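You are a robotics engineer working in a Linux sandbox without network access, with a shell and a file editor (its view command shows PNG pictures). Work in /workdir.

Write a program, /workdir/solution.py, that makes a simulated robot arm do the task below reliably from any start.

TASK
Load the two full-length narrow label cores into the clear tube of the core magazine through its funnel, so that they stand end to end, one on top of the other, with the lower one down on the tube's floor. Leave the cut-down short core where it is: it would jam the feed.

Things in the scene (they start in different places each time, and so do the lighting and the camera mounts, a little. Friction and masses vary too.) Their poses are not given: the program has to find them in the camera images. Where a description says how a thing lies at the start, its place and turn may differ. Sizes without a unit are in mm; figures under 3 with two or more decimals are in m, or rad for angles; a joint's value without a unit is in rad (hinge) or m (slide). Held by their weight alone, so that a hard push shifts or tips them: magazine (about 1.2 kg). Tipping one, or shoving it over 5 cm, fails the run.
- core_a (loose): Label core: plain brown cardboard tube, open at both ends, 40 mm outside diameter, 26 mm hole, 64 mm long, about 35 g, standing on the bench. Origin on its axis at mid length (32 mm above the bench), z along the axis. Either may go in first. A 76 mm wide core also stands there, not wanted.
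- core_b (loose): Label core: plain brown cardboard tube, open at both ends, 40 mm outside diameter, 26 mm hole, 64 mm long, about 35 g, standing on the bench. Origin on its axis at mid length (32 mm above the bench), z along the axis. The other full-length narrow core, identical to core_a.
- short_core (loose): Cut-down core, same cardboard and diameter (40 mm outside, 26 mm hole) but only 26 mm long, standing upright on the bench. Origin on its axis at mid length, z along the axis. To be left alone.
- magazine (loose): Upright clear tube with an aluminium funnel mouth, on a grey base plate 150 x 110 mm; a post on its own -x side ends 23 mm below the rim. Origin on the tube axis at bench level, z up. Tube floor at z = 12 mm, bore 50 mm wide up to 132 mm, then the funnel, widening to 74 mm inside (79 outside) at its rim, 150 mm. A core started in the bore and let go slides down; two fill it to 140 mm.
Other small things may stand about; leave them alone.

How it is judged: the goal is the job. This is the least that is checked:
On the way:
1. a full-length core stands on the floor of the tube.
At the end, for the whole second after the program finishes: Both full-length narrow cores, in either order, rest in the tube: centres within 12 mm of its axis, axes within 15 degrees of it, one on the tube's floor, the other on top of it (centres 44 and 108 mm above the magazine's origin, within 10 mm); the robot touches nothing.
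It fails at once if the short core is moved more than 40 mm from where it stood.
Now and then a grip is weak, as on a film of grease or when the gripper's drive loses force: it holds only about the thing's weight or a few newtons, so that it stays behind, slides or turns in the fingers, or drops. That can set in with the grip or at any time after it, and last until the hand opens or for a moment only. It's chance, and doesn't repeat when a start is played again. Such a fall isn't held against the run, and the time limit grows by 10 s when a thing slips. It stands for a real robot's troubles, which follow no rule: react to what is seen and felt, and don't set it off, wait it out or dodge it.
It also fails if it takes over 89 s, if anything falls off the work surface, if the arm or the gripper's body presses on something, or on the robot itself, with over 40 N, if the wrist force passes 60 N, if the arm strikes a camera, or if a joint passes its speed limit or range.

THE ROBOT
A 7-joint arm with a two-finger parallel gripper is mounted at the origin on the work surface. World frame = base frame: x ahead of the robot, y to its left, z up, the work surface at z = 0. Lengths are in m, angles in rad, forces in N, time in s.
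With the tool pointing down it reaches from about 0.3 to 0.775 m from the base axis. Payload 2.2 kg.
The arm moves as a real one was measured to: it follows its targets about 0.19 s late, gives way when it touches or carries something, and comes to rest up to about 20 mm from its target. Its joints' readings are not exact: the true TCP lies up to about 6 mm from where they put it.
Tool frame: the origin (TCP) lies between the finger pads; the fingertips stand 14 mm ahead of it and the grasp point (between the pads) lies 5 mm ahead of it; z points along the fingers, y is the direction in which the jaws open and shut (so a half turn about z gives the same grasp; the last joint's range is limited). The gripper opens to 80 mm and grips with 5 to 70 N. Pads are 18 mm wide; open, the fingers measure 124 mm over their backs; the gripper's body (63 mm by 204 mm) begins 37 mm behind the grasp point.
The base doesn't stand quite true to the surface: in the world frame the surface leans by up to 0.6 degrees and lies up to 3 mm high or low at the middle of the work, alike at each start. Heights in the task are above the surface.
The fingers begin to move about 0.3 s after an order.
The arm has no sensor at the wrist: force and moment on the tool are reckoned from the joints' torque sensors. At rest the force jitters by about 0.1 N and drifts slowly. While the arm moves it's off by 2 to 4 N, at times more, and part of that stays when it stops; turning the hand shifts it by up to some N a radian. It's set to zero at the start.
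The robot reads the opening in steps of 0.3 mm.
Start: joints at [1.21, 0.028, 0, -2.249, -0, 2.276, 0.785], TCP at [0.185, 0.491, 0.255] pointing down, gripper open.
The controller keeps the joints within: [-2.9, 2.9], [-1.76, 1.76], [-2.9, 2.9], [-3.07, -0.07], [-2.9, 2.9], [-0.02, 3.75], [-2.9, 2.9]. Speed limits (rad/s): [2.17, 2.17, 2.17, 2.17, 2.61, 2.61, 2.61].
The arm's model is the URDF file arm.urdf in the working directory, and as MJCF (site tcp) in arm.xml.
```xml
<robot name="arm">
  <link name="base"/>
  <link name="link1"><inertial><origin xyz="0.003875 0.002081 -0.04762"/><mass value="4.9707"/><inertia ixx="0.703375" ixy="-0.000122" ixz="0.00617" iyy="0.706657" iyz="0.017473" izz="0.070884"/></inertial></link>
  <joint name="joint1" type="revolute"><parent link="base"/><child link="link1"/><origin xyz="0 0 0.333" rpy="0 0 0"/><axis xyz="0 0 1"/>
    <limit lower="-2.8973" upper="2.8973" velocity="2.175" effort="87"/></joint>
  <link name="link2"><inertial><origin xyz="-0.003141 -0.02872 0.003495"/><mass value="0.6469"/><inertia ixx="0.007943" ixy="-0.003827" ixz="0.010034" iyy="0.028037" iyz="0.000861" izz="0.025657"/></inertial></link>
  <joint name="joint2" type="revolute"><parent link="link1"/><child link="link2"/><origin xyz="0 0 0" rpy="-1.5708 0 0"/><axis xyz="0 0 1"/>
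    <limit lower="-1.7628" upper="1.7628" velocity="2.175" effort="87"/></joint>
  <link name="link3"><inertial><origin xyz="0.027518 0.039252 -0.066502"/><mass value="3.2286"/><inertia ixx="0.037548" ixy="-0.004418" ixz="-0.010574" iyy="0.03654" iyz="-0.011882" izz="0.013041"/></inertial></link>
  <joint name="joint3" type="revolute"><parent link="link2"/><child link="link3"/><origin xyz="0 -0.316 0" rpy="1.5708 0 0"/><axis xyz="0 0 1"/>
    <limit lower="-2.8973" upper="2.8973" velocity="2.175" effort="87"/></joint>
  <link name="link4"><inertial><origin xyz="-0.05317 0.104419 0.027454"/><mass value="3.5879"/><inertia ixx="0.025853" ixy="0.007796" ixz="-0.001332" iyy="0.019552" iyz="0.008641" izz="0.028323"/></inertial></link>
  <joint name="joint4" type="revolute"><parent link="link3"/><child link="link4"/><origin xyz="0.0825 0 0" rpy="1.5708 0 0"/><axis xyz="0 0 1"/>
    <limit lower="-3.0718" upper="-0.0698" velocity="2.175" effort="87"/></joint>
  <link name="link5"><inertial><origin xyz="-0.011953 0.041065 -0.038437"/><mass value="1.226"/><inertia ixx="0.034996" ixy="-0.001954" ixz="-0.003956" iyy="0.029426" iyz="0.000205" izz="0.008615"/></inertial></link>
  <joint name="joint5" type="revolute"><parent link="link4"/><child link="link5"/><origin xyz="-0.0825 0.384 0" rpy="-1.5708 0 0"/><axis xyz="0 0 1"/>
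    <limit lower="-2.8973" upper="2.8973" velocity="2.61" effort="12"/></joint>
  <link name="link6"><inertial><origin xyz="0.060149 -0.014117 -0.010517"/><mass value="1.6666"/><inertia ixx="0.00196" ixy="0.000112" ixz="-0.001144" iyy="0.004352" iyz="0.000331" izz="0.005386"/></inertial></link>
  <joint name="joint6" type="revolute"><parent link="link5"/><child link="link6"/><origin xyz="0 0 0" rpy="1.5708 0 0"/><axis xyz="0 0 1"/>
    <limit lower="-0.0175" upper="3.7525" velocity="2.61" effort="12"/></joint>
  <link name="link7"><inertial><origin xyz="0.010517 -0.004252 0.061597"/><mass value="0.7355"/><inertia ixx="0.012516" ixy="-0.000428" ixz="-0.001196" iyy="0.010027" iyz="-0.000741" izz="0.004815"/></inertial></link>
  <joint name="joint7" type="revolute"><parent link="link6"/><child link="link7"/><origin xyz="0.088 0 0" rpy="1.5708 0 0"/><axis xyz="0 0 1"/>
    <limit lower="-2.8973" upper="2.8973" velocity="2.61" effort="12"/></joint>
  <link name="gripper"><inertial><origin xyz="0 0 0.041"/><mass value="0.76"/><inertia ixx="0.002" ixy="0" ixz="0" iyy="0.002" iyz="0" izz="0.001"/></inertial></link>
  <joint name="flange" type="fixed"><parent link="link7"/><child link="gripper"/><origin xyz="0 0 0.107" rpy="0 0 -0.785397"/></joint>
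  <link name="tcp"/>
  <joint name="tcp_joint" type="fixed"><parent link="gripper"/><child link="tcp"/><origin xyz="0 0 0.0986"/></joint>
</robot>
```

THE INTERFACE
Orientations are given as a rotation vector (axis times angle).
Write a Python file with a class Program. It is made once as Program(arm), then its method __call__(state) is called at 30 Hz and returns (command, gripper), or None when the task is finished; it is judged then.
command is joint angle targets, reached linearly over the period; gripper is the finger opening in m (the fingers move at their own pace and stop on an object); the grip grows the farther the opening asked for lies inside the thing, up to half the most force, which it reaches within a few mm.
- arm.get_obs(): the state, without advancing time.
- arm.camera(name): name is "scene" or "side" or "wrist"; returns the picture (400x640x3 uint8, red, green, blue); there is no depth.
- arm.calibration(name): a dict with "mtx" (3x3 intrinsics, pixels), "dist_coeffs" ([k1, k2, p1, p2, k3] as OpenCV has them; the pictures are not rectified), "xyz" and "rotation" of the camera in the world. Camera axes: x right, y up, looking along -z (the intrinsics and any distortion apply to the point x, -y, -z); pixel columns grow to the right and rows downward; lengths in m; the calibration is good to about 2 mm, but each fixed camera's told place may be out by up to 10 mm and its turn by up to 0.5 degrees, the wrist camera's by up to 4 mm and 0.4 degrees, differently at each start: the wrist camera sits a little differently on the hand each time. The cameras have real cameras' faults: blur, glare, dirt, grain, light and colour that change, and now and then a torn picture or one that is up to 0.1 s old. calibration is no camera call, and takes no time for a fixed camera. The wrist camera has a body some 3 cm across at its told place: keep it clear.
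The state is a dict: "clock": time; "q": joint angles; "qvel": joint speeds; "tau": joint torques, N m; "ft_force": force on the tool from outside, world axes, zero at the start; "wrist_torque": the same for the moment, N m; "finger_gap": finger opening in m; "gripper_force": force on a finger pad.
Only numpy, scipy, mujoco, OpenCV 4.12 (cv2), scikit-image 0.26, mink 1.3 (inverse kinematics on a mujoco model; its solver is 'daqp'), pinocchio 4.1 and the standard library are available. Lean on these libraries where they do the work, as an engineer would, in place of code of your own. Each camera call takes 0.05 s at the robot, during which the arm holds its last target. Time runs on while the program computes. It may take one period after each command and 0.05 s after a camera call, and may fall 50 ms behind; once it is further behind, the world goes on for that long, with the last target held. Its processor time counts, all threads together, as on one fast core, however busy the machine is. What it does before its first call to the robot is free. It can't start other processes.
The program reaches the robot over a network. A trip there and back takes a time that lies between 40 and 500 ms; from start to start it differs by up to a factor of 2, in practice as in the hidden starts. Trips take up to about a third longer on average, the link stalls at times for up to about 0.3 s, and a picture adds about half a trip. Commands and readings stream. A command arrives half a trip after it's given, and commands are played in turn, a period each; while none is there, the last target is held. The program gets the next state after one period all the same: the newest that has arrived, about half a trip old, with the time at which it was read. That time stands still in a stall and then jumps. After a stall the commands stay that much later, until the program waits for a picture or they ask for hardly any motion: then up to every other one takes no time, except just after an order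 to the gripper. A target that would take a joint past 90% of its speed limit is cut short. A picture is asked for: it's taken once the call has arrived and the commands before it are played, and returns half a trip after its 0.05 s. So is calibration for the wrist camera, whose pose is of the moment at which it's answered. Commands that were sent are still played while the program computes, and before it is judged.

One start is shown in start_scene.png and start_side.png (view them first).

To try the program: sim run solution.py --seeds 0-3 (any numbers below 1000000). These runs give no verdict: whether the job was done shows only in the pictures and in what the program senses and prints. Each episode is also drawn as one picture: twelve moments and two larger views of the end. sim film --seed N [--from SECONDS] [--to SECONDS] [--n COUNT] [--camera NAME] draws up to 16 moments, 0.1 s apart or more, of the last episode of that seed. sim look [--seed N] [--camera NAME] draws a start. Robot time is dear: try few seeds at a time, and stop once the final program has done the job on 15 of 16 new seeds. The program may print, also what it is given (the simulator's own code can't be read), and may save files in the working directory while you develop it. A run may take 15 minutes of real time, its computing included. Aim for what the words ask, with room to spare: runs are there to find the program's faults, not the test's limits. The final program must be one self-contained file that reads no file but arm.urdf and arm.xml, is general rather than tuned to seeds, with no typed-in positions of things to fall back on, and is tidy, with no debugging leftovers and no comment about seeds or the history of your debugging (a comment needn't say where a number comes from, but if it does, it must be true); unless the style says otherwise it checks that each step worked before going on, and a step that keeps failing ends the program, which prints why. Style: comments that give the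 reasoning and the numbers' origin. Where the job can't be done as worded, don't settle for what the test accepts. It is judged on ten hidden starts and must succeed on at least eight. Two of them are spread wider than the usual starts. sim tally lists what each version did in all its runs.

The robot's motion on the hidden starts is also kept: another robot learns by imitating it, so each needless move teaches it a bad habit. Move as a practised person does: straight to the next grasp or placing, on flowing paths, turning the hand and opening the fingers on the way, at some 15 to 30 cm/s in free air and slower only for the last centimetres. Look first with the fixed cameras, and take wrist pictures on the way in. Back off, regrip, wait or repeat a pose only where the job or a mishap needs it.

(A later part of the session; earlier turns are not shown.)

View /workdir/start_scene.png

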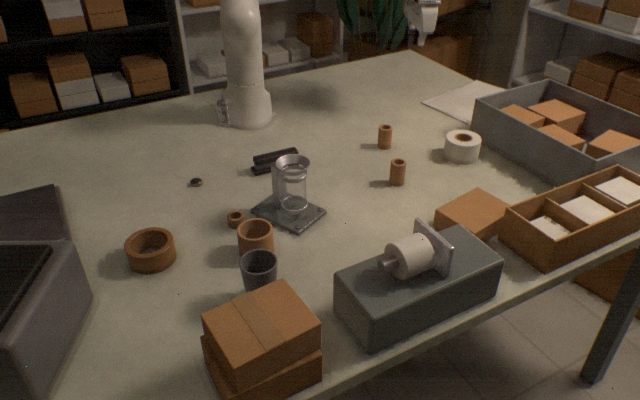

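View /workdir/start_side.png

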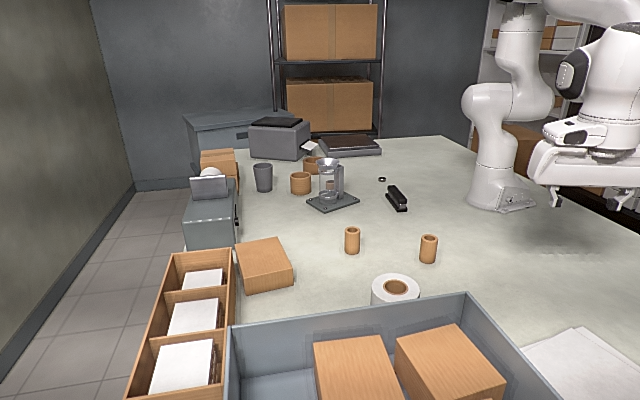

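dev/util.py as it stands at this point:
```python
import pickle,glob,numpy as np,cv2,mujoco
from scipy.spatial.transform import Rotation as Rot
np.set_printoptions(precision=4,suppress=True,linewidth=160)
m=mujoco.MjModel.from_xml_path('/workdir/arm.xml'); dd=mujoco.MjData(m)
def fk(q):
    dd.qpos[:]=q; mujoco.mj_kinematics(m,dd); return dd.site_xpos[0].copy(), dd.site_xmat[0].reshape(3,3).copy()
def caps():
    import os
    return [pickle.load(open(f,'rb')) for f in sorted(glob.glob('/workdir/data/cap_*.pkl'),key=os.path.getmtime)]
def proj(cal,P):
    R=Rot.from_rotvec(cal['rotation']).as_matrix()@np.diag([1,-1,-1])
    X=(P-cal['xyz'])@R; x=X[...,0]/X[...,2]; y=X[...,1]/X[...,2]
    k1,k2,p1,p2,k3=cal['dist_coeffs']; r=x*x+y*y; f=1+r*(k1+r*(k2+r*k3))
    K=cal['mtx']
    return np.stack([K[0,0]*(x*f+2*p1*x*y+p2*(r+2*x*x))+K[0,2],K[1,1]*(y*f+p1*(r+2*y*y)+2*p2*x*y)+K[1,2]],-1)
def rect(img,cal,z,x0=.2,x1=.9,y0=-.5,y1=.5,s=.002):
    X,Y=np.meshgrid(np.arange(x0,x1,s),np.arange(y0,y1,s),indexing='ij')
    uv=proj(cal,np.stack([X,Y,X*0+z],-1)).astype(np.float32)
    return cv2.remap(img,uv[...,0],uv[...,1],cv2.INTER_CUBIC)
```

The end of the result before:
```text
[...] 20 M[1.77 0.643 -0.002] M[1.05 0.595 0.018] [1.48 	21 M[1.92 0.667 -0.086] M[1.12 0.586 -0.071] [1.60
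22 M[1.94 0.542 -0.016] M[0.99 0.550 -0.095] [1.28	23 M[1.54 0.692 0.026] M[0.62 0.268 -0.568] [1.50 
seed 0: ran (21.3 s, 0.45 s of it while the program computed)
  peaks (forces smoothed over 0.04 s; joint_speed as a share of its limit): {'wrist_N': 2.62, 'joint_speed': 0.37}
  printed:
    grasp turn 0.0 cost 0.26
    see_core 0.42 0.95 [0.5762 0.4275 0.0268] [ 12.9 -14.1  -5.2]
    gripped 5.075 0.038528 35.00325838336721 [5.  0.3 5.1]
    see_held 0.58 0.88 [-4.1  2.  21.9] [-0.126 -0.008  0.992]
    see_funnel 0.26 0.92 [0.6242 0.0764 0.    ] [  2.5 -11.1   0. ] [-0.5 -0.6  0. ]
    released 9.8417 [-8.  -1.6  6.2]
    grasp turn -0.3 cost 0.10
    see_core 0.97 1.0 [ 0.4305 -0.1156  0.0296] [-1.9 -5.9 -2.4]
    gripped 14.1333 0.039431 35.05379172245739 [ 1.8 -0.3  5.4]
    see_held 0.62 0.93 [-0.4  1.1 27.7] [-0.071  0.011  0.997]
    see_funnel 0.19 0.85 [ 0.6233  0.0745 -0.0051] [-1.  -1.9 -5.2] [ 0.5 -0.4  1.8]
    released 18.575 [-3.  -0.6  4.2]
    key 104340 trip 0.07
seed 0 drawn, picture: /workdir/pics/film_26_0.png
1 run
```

View /workdir/pics/film_26_0.png

```bash
cd /workdir/dev; cat > show.py <<'E'
from util import *
import sys
r=pickle.load(open('../data/run_%s.pkl'%sys.argv[1],'rb'))
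ims=[p[1] for p in r['pics'] if p[0]=='wrist' or len(sys.argv)>3]
while len(ims)%3: ims.append(ims[0]*0)
cv2.imwrite('../pics/a.png',cv2.resize(np.vstack([np.hstack(ims[i:i+3]) for i in range(0,len(ims),3)])[...,::-1],None,fx=.85,fy=.85,interpolation=cv2.INTER_AREA))
n=int(sys.argv[2]) if len(sys.argv)>2 else 0
if n:
  for i,(st,q,g,pose,bias,t) in enumerate(r['log']):
    if i%n==0 or t>.03:
        p,R=fk(st['q']); print(i,'%.2f'%st['clock'],np.round(pose[:3]*1000).astype(int),np.round((p-pose[:3])*1000,1),np.round(bias*1000,1),np.round(R[:2,2]*57.3,1),np.round(st['ft_force'],1),'%.0f %.1f %.0f'%(g*1000,st['finger_gap']*1000,st['gripper_force']),'%.0fms'%(t*1000))
E
python show.py 104340 4
```

View /workdir/pics/a.png

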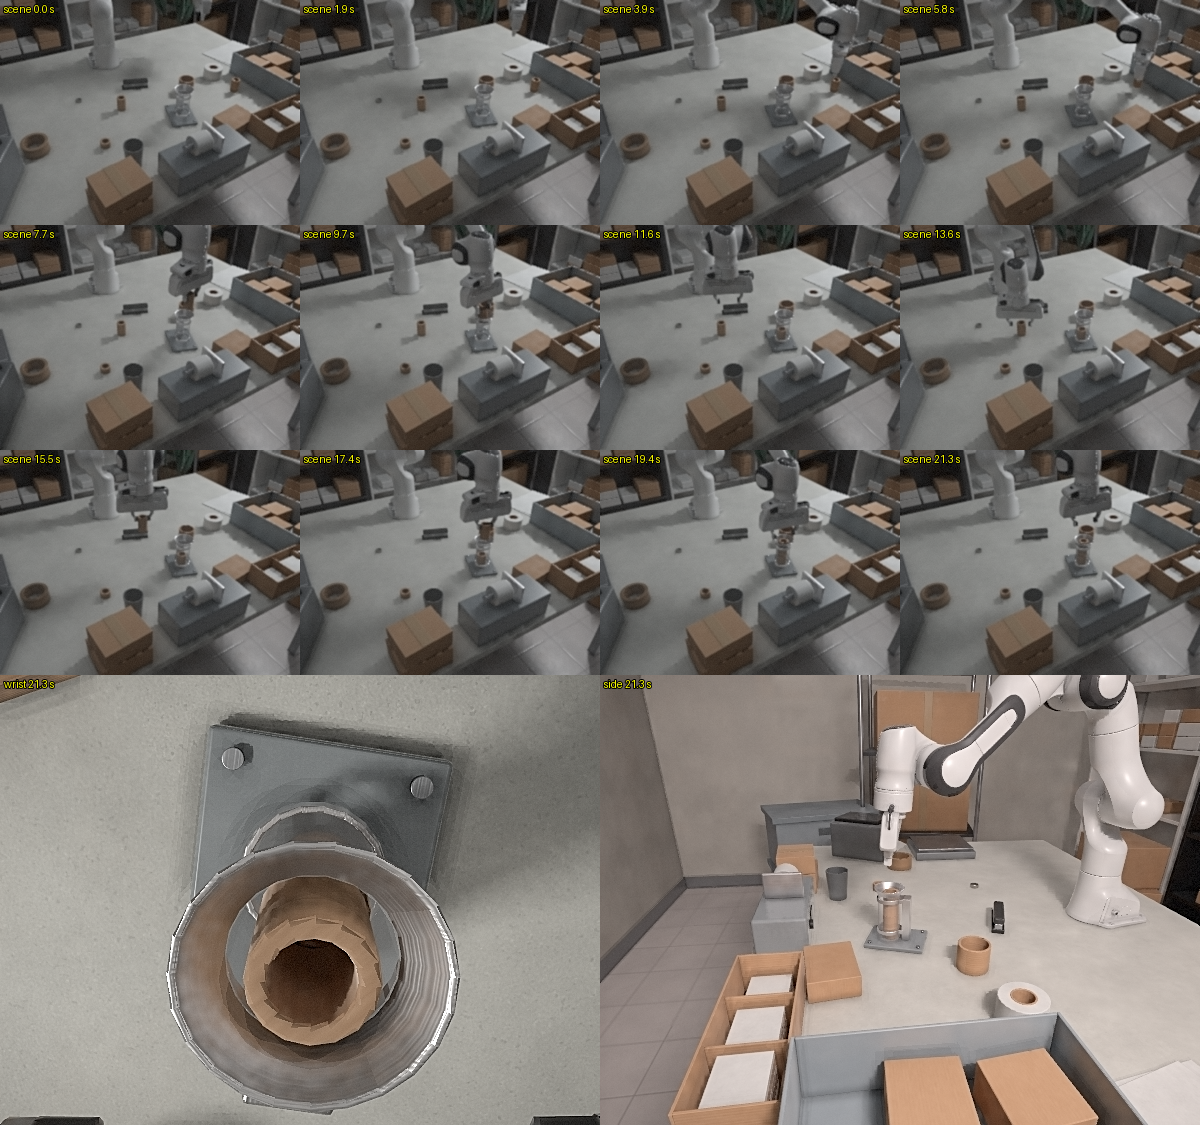

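```text
0 0.00 [185 491 252] [-0. -0. -0.] [0. 0. 0.] [-0.1 -0.3] [0. 0. 0.] 70 80.4 0 512ms
4 0.89 [189 491 252] [-3.3  0.4  0.6] [0. 0. 0.] [-0.1 -0.3] [ 0.1 -0.2  0.2] 70 80.4 0 0ms
8 1.02 [209 488 248] [-24.    3.1   4.5] [0. 0. 0.] [-0.1 -0.3] [ 0.5  0.  -0. ] 70 80.4 0 1ms
12 1.16 [244 483 241] [-58.8   7.5  10.2] [0. 0. 0.] [-0.1 -0.4] [-0.2 -0.4  0.1] 70 80.4 0 1ms
16 1.32 [280 479 234] [-88.    9.2  14.5] [0. 0. 0.] [-0.2 -0.6] [-2.2  0.7  0.5] 70 73.1 0 2ms
20 1.43 [317 474 227] [-106.7    8.6   18. ] [0. 0. 0.] [-0.3 -0.7] [-1.8  1.4 -0.4] 70 70.1 0 1ms
24 1.57 [353 469 220] [-111.3    6.8   20.1] [0. 0. 0.] [-0.3 -0.6] [-2.4  0.8 -0.8] 70 70.1 0 1ms
28 1.71 [390 464 213] [-107.8    4.5   20.3] [0. 0. 0.] [-0.3 -0.5] [-0.8  0.4 -1. ] 70 70.1 0 0ms
32 1.84 [426 460 206] [-107.2    3.5   20.1] [0. 0. 0.] [-0.3 -0.5] [-0.1  0.2 -1.1] 70 70.1 0 0ms
36 1.94 [462 455 199] [-116.6    4.9   21.6] [0. 0. 0.] [-0.3 -0.5] [ 1.2  1.1 -1.3] 70 70.1 0 0ms
40 2.08 [499 450 192] [-115.     5.5   20.9] [0. 0. 0.] [-0.1 -0.2] [-0.6  0.2 -1.8] 70 70.1 0 0ms
44 2.24 [534 445 186] [-107.2    5.7   19.1] [0. 0. 0.] [0.4 0.3] [-1.1  0.6 -0.9] 70 70.1 0 2ms
48 2.35 [558 442 181] [-101.1    5.4   17.6] [0. 0. 0.] [0.7 0.5] [ 0.7 -0.9 -2.4] 70 70.1 0 0ms
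52 2.49 [563 442 180] [-68.2   0.4  11. ] [0. 0. 0.] [0.7 0.5] [ 0.7 -1.2 -2.8] 70 70.1 0 0ms
56 2.65 [563 442 180] [-28.7  -5.7   3. ] [0. 0. 0.] [0.7 0.4] [ 3.2 -0.7 -1.1] 70 70.1 0 0ms
60 2.77 [564 437 172] [-8.9 -3.8  4.7] [-0.5  4.3  7.9] [0.7 0.4] [ 1.7 -0.7 -1.7] 70 70.1 0 83ms
64 3.15 [564 437 170] [-0.2  1.3  3.7] [-0.6  4.1  7.9] [0.7 0.4] [ 2.3 -1.  -1.8] 70 70.1 0 0ms
68 3.28 [567 435 155] [-2.8  3.9 19.3] [-0.8  3.7  7.9] [0.7 0.4] [ 2.1 -0.9 -1. ] 70 70.1 0 0ms
72 3.40 [572 431 130] [-7.5  7.6 44.1] [-0.8  3.3  7.9] [0.7 0.4] [ 2.1 -0.9 -1.1] 70 70.1 0 0ms
76 3.55 [575 428 106] [-11.4  10.   65.5] [-0.1  2.4  7.9] [0.6 0.3] [1.4 0.1 0.1] 70 70.1 0 0ms
80 3.68 [576 427  85] [-13.6   8.   73.8] [2.5 1.  7.9] [-0.2 -0.3] [ 0.8  0.2 -0.4] 70 70.1 0 0ms
84 3.82 [576 427  68] [-11.4   3.6  68.1] [5.7 0.1 7.9] [-0.6 -0.6] [ 2.1 -1.4 -0.2] 70 70.1 0 0ms
88 3.95 [576 427  57] [-8.2 -1.4 52.2] [7.6 0.7 7.9] [-0.7 -0.7] [-0.3 -0.3 -0.8] 70 70.1 0 0ms
92 4.08 [576 427  52] [-5.3 -4.2 35.4] [9.  1.9 7.9] [-0.8 -0.8] [ 0.3  1.  -0.9] 70 70.1 0 0ms
96 4.22 [576 427  51] [-2.3 -4.9 17.2] [9.6 3.2 7.9] [-0.9 -0.8] [ 2.3  0.3 -0.9] 70 70.1 0 0ms
100 4.35 [576 427  51] [-0.4 -3.7  7.9] [9.6 3.2 7.9] [-0.9 -0.9] [ 1.  -0.6 -2.9] 30 70.1 0 0ms
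104 4.48 [576 427  51] [ 1.8 -2.1  3.9] [9.6 3.2 7.9] [-0.8 -0.8] [ 1.1 -0.4 -2. ] 30 70.1 0 0ms
108 4.62 [576 427  51] [ 3.7 -0.6  3.7] [9.6 3.2 7.9] [-0.6 -0.7] [ 0.4 -0.9 -1.6] 30 70.1 0 0ms
112 4.75 [576 427  51] [4.6 0.  4.6] [9.6 3.2 7.9] [-0.5 -0.6] [ 0.6 -1.  -1.4] 30 68.3 0 0ms
116 4.88 [576 427  51] [4.9 0.3 5. ] [9.6 3.2 7.9] [-0.5 -0.6] [ 0.4 -0.9 -1.7] 30 57.5 0 0ms
120 5.01 [576 427  51] [5.  0.3 5.1] [9.6 3.2 7.9] [-0.5 -0.5] [ 0.3 -0.8 -1.8] 30 44.2 0 0ms
124 5.15 [576 427  51] [5.  0.3 4.6] [9.6 3.2 7.9] [-0.5 -0.5] [ 0.1 -0.9 -1.6] 30 38.5 35 0ms
128 5.29 [576 427  62] [ 5.   0.3 -6.3] [9.6 3.2 7.9] [-0.5 -0.5] [ 0.1 -1.  -1.5] 30 38.5 35 0ms
132 5.42 [576 427  93] [  5.    0.3 -37. ] [9.6 3.2 7.9] [-0.5 -0.5] [ 0.2 -1.  -1.9] 30 38.5 35 2ms
136 5.55 [576 427 130] [  5.7   0.8 -73.3] [9.6 3.2 7.9] [-0.4 -0.5] [ 0.1 -1.3 -2.3] 30 38.5 35 0ms
140 5.68 [577 424 165] [  9.3   7.3 -99.2] [9.6 3.2 7.9] [0.3 0. ] [ 0.5 -1.9 -3.8] 30 38.5 35 0ms
144 5.82 [579 403 185] [ 10.3  30.9 -94.2] [9.6 3.2 7.9] [0.6 0.3] [ 0.5  0.8 -3.2] 30 38.5 35 1ms
148 5.92 [584 369 195] [  7.3  66.8 -75.3] [9.6 3.2 7.9] [0.7 0.4] [ 1.9 -2.2 -2. ] 30 38.5 35 0ms
152 6.08 [589 333 204] [  4.6  99.4 -37.4] [9.6 3.2 7.9] [0.9 0.5] [ 0.6  2.7 -1.2] 30 38.5 35 0ms
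156 6.21 [594 297 212] [  6.2 116.6 -21.6] [9.6 3.2 7.9] [1.2 0.7] [ 2.2  0.5 -0.2] 30 38.5 35 1ms
160 6.36 [599 261 221] [ 10.4 111.  -21. ] [9.6 3.2 7.9] [0.7 0.2] [ 2.2  0.1 -0.7] 30 38.5 35 0ms
164 6.49 [603 225 230] [ 12.5 105.3 -24.5] [9.6 3.2 7.9] [-0.  -0.2] [ 1.2 -0.8 -0.7] 30 38.5 35 0ms
168 6.61 [608 188 236] [ 12.  107.3 -24.4] [9.6 3.2 7.9] [-0.4 -0.4] [ 1.4 -0.6 -1.7] 30 38.5 35 0ms
172 6.76 [613 151 238] [ 11.3 102.7 -15.7] [9.6 3.2 7.9] [-0.6 -0.4] [ 0.1  0.2 -1.7] 30 38.5 35 0ms
176 6.88 [618 116 238] [  9.8 104.6  -7. ] [9.6 3.2 7.9] [-0.5 -0.3] [ 2.1  0.7 -1.1] 30 38.5 35 1ms
180 7.01 [621  92 238] [ 9.8 93.  -0.8] [9.6 3.2 7.9] [-0.6 -0.3] [ 1.1 -1.7 -2. ] 30 38.5 35 1ms
184 7.15 [622  87 238] [12.1 57.7  1.7] [9.6 3.2 7.9] [-0.8 -0.3] [ 1.2 -1.5  0.3] 30 38.5 35 1ms
188 7.29 [622  87 238] [14.9 21.2  1.4] [9.6 3.2 7.9] [-1.1 -0.3] [ 2.5 -3.5 -2.2] 30 38.5 35 0ms
192 7.40 [638  88 238] [0.4 3.  0.8] [-6.3  2.6  8.1] [-1.2 -0.3] [ 2.8 -4.5 -1.5] 30 38.5 35 253ms
196 7.92 [637  88 237] [0.4 1.6 1.1] [-6.2  2.2  8.1] [-1.2 -0.2] [ 4.3 -1.8 -2.4] 30 38.5 35 0ms
200 8.07 [633  85 231] [4.2 4.4 7.2] [-6.2  1.9  8.1] [-1.2 -0.2] [ 4.3 -2.1 -2.3] 30 38.5 35 2ms
204 8.20 [628  80 221] [10.1  8.7 16.9] [-6.3  1.5  8.1] [-1.  -0.2] [ 4.4 -2.2 -2.1] 30 38.5 35 1ms
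208 8.33 [625  78 211] [14.2 10.9 24. ] [-7.5  0.5  8.1] [0.5 0. ] [ 3.5 -3.1  0.4] 30 38.5 35 0ms
212 8.46 [625  78 202] [14.1 10.2 25.9] [-10.9  -1.9   8.1] [3.5 0.4] [ 3.2 -1.9  0.3] 30 38.5 35 0ms
216 8.52 [625  78 192] [12.4  8.9 30.4] [-12.4  -3.    8.1] [4.8 0.6] [ 3.2 -2.3 -0.2] 30 38.5 35 0ms
220 8.70 [625  78 183] [ 2.4  3.3 24.2] [-13.2  -4.    8.1] [6.9 0.9] [ 1.6 -2.  -0.4] 30 38.5 35 0ms
224 8.84 [625  78 175] [-3.8  0.2 24.3] [-11.9  -3.9   8.1] [7.1 0.9] [ 2.2 -1.6 -0.4] 30 38.5 35 1ms
228 9.00 [625  78 170] [-8.  -1.4 21.4] [-9.7 -3.4  8.1] [7.2 0.9] [ 1.9 -2.6  0.1] 30 38.5 35 0ms
232 9.10 [625  78 170] [-8.6 -1.7 19.5] [-7.3 -3.   8.1] [7.6 0.9] [ 2.4 -2.5  0.5] 30 38.5 35 1ms
236 9.24 [625  78 170] [-8.4 -1.6 15.6] [-7.3 -3.   8.1] [8. 1.] [ 2.6 -2.4  1.6] 70 38.5 35 0ms
240 9.39 [625  78 170] [-7.6 -1.5 10.3] [-7.3 -3.   8.1] [8. 1.] [ 4.3 -1.3  1.2] 70 38.5 35 0ms
244 9.53 [625  78 170] [-7.7 -1.6  7.7] [-7.3 -3.   8.1] [8. 1.] [ 4.4 -2.4  0.4] 70 38.5 35 0ms
248 9.66 [625  78 170] [-7.7 -1.6  7.5] [-7.3 -3.   8.1] [8.  0.9] [ 1.5 -3.2  0.3] 70 39.1 0 0ms
252 9.78 [625  78 170] [-7.9 -1.6  6.7] [-7.3 -3.   8.1] [7.9 0.9] [ 1.7 -3.5  0.2] 70 48.5 0 0ms
256 10.18 [625  78 171] [-8.2 -1.6  5.2] [-7.3 -3.   8.1] [7.8 0.9] [ 2.1 -3.8  0.9] 70 69.8 0 1ms
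260 10.31 [624  78 181] [-7.6 -1.1 -5. ] [-7.3 -3.   8.1] [7.8 0.9] [ 2.  -3.9  0.7] 70 70.1 0 2ms
264 10.45 [615  69 199] [  1.1   7.4 -23.4] [-7.3 -3.   8.1] [7.8 0.9] [ 2.  -3.6  0.8] 70 70.1 0 0ms
268 10.58 [593  47 205] [ 23.7  29.4 -29. ] [-7.3 -3.   8.1] [7.8 0.9] [ 2.  -3.6  0.3] 70 70.1 0 0ms
272 10.70 [566  21 205] [ 51.6  54.3 -24.4] [-7.3 -3.   8.1] [8.2 1. ] [ 3.  -2.4 -0. ] 70 70.1 0 0ms
276 10.85 [540  -5 204] [74.3 68.4 -9.4] [-7.3 -3.   8.1] [8.1 0.8] [ 3.  -0.3  1.8] 70 70.1 0 0ms
280 10.97 [513 -31 199] [86.2 73.7  2.3] [-7.3 -3.   8.1] [7.3 0.5] [ 4.2 -1.2 -0.7] 70 70.1 0 1ms
284 11.11 [487 -56 193] [85.9 68.5 10.3] [-7.3 -3.   8.1] [6.  0.1] [ 1.5 -3.9 -1.5] 70 70.1 0 1ms
288 11.25 [461 -82 187] [81.9 63.8 14.1] [-7.3 -3.   8.1] [ 4.6 -0.3] [ 1.2 -3.6 -0.7] 70 70.1 0 0ms
292 11.36 [ 440 -103  182] [79.2 62.7 15.3] [-7.3 -3.   8.1] [ 3.3 -0.3] [ 0.9 -3.  -1.3] 70 70.1 0 0ms
296 11.51 [ 433 -109  180] [53.9 40.2 10.2] [-7.3 -3.   8.1] [ 1.6 -0.3] [ 2.4 -3.1 -1.6] 70 70.1 0 1ms
300 11.65 [ 432 -110  180] [25.2 13.5  4.1] [-7.3 -3.   8.1] [ 0.2 -0.1] [ 1.9 -4.6  0.1] 70 70.1 0 0ms
304 11.78 [ 432 -110  180] [ 6.4 -3.4  0.9] [-7.3 -3.   8.1] [-0.6  0.1] [ 2.2 -5.7 -1.2] 70 70.1 0 0ms
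305 11.82 [ 429 -118  181] [ 5.8  1.8 -0.7] [-4.   5.2  6.9] [-0.7  0.1] [ 2.6 -5.5 -1.9] 70 70.1 0 67ms
308 12.17 [ 429 -118  180] [-0.1 -0.   1.2] [-4.   5.2  6.9] [-0.7  0.1] [ 4.2 -4.9 -2.1] 70 70.1 0 1ms
312 12.29 [ 429 -117  169] [-0.3 -0.4 12.6] [-4.   5.1  6.9] [-0.7  0.1] [ 4.1 -4.8 -2.1] 70 70.1 0 2ms
316 12.43 [ 430 -117  145] [-0.9 -1.1 36.7] [-4.   5.1  6.9] [-0.8  0.2] [ 4.3 -4.6 -2. ] 70 70.1 0 1ms
320 12.57 [ 430 -116  119] [-3.5 -1.2 60.3] [-3.4  5.1  6.9] [-0.9  0.2] [ 4.6 -4.3 -0.5] 70 70.1 0 0ms
324 12.70 [ 430 -116   96] [-5.7 -0.9 73.2] [-1.9  5.   6.9] [-0.5  0.1] [ 3.6 -4.3 -0.1] 70 70.1 0 0ms
328 12.83 [ 430 -116   77] [-7.3 -0.1 71.8] [-0.   5.   6.9] [-0.3  0. ] [ 3.8 -4.5  0.2] 70 70.1 0 1ms
332 12.94 [ 430 -116   63] [-7.5  0.6 65.4] [1.5 4.8 6.9] [-0.4  0. ] [ 2.8 -6.  -0. ] 70 70.1 0 0ms
336 13.10 [ 430 -116   56] [-8.8  1.6 43.8] [3.9 4.4 6.9] [-0.6  0.1] [ 3.  -4.  -0.9] 70 70.1 0 0ms
340 13.22 [ 430 -116   54] [-9.2  2.1 27.3] [6.5 3.8 6.9] [-0.7  0.1] [ 2.1 -5.6 -0.8] 70 70.1 0 0ms
344 13.36 [ 430 -116   54] [-7.3  1.8 13.9] [7.5 3.5 6.9] [-0.9  0.2] [ 0.1 -5.8 -0.6] 30 70.1 0 0ms
348 13.49 [ 430 -116   54] [-4.   1.   6.9] [7.5 3.5 6.9] [-1.1  0.2] [-1.1 -4.3 -0.7] 30 70.1 0 0ms
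352 13.64 [ 430 -116   54] [-0.2  0.1  4.9] [7.5 3.5 6.9] [-1.   0.2] [ 0.3 -5.6 -1.1] 30 70.1 0 0ms
356 13.77 [ 430 -116   54] [ 1.4 -0.3  5.2] [7.5 3.5 6.9] [-0.9  0.1] [ 0.8 -5.1 -1. ] 30 70.1 0 0ms
360 13.87 [ 430 -116   54] [ 1.7 -0.4  5.4] [7.5 3.5 6.9] [-0.9  0.1] [ 0.6 -5.  -0.7] 30 64.4 0 0ms
364 14.03 [ 430 -116   54] [ 1.7 -0.3  5.4] [7.5 3.5 6.9] [-0.9  0.1] [ 0.5 -4.7 -0.7] 30 48.5 0 0ms
368 14.17 [ 430 -116   54] [ 1.8 -0.3  5.3] [7.5 3.5 6.9] [-0.8  0.1] [ 0.5 -4.7 -0.6] 30 39.4 35 0ms
372 14.27 [ 430 -116   60] [ 1.8 -0.3 -1.4] [7.5 3.5 6.9] [-0.8  0.1] [ 0.2 -5.  -0.6] 30 39.1 35 0ms
376 14.43 [ 430 -116   87] [  1.8  -0.3 -27.8] [7.5 3.5 6.9] [-0.8  0.1] [ 0.5 -4.9 -0.9] 30 39.1 35 1ms
380 14.56 [ 430 -116  124] [  2.   -0.3 -64.5] [7.5 3.5 6.9] [-0.8  0.1] [ 0.1 -5.1 -1.3] 30 39.1 35 0ms
384 14.71 [ 432 -114  159] [  4.   -2.7 -95.3] [7.5 3.5 6.9] [-0.3 -0. ] [ 0.5 -4.5 -3.7] 30 39.1 35 0ms
388 14.84 [ 444 -102  185] [  -3.9  -15.7 -100. ] [7.5 3.5 6.9] [-0.5  0. ] [ 1.5 -5.  -3.2] 30 39.1 35 2ms
392 14.96 [467 -79 199] [-22.9 -39.5 -82.4] [7.5 3.5 6.9] [-0.5  0.1] [ 1.9 -4.1 -2.3] 30 39.1 35 1ms
396 15.07 [492 -55 211] [-43.9 -62.1 -58.6] [7.5 3.5 6.9] [-0.3 -0. ] [ 0.9 -6.9  0.4] 30 39.1 35 1ms
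400 15.22 [517 -30 224] [-59.  -72.6 -35.8] [7.5 3.5 6.9] [ 0.4 -0.2] [ 0.8 -6.7  0.7] 30 39.1 35 0ms
404 15.37 [542  -5 234] [-64.3 -68.7 -25. ] [7.5 3.5 6.9] [ 1.  -0.2] [ 1.4 -5.5 -2.3] 30 39.1 35 0ms
408 15.48 [569  21 238] [-72.  -69.9 -17.2] [7.5 3.5 6.9] [ 1.1 -0.2] [-0.4 -4.4 -0.7] 30 39.1 35 1ms
412 15.64 [595  47 238] [-70.6 -65.6  -3.4] [7.5 3.5 6.9] [ 1.2 -0.1] [ 5.2 -3.5 -2.4] 30 39.1 35 1ms
416 15.76 [616  69 238] [-70.5 -65.5   4.4] [7.5 3.5 6.9] [ 1.3 -0.1] [ 3.6 -2.8 -1.4] 30 39.1 35 0ms
420 15.90 [624  76 238] [-51.2 -46.    8.6] [7.5 3.5 6.9] [1.3 0. ] [ 1.3 -2.5 -0.8] 30 39.1 35 0ms
424 16.02 [624  76 238] [-30.2 -24.5   7.9] [7.5 3.5 6.9] [1.2 0.1] [ 2.  -2.7 -0.7] 30 39.1 35 0ms
428 16.16 [624  76 238] [-9.  -3.4  4.3] [7.5 3.5 6.9] [1.  0.1] [ 2.3 -2.1 -1.7] 30 39.1 35 0ms
429 16.20 [629  81 236] [-9.6 -4.7  4.8] [ 2.6 -1.6  8.8] [1.  0.1] [ 3.2 -2.9 -1.4] 30 39.1 35 185ms
432 16.65 [629  81 236] [1.5 0.3 1.8] [ 2.2 -1.6  8.8] [0.7 0.1] [ 1.2 -2.9 -0.8] 30 39.1 35 1ms
436 16.75 [627  80 230] [3.7 1.8 7.1] [ 1.8 -1.7  8.8] [0.7 0.1] [ 1.  -2.7 -1. ] 30 39.1 35 1ms
440 16.92 [623  77 220] [ 7.3  4.4 17.5] [ 1.4 -1.8  8.8] [0.7 0.1] [ 1.2 -3.  -1. ] 30 39.1 35 0ms
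444 17.02 [622  76 210] [ 8.9  5.5 27.6] [ 0.5 -2.2  8.8] [0.7 0.1] [ 1.4 -2.9 -0.6] 30 39.1 35 0ms
448 17.19 [622  76 201] [ 7.7  4.3 31.2] [-1.2 -3.2  8.8] [ 1.2 -0.1] [ 2.1 -2.3 -0.5] 30 39.1 35 0ms
452 17.32 [622  76 191] [ 5.1  2.4 31.1] [-2.6 -3.8  8.8] [ 1.8 -0.2] [ 1.9 -3.8 -1.3] 30 39.1 35 0ms
456 17.46 [622  76 182] [ 1.3  0.8 30.8] [-2.8 -3.9  8.8] [ 2.1 -0.3] [ 1.4 -5.8 -1.5] 30 39.1 35 1ms
460 17.58 [622  76 173] [-1.3 -0.1 32.2] [-2.4 -3.9  8.8] [ 2.1 -0.3] [ 1.  -5.6 -3.2] 30 39.1 35 0ms
464 17.71 [622  76 166] [-3.  -0.6 30.5] [-1.5 -3.7  8.8] [ 2.2 -0.3] [ 0.5 -4.3 -2.7] 30 39.1 35 1ms
468 17.85 [622  76 165] [-3.7 -0.8 22.3] [-0.5 -3.4  8.8] [ 2.2 -0.3] [ 0.6 -2.2 -2.3] 30 39.1 35 1ms
472 17.98 [622  76 165] [-3.5 -0.7 13.4] [-0.3 -3.4  8.8] [ 2.2 -0.3] [ 1.9 -3.5 -1. ] 70 39.1 35 0ms
476 18.12 [622  76 165] [-3.2 -0.7  6.4] [-0.3 -3.4  8.8] [ 2.1 -0.3] [ 3.2 -2.6 -0.6] 70 39.1 35 0ms
480 18.25 [622  76 165] [-3.2 -0.7  4.2] [-0.3 -3.4  8.8] [ 2.  -0.3] [ 2.5 -3.2 -1.1] 70 39.1 35 0ms
484 18.38 [622  76 165] [-3.1 -0.7  4.2] [-0.3 -3.4  8.8] [ 2.1 -0.3] [ 2.5 -3.3 -0.9] 70 39.1 35 0ms
488 18.51 [622  76 165] [-3.  -0.6  4.2] [-0.3 -3.4  8.8] [ 2.1 -0.3] [ 2.7 -3.4 -0.2] 70 48.5 0 0ms
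492 18.92 [622  76 165] [-2.9 -0.6  3.8] [-0.3 -3.4  8.8] [ 2.1 -0.3] [ 2.6 -3.5 -0.5] 70 69.8 0 0ms
496 19.06 [622  76 176] [-2.9 -0.6 -7.2] [-0.3 -3.4  8.8] [ 2.1 -0.3] [ 2.6 -3.6 -0.2] 70 70.1 0 1ms
500 19.17 [622  76 205] [ -2.9  -0.6 -36.3] [-0.3 -3.4  8.8] [ 2.1 -0.3] [ 3.  -3.4 -0.4] 70 70.1 0 1ms
504 19.31 [622  76 227] [ -2.5  -0.6 -56.9] [-0.3 -3.4  8.8] [ 2.2 -0.3] [ 2.  -3.6 -1.7] 70 70.1 0 0ms
508 19.43 [622  76 230] [  1.3  -0.1 -51.6] [-0.3 -3.4  8.8] [ 3.  -0.2] [ 2.4 -3.3 -2.8] 70 70.1 0 0ms
512 19.58 [622  76 230] [  4.8   0.2 -24.8] [-0.3 -3.4  8.8] [ 3.5 -0.2] [ 4.9 -1.5 -0.1] 70 70.1 0 0ms
```

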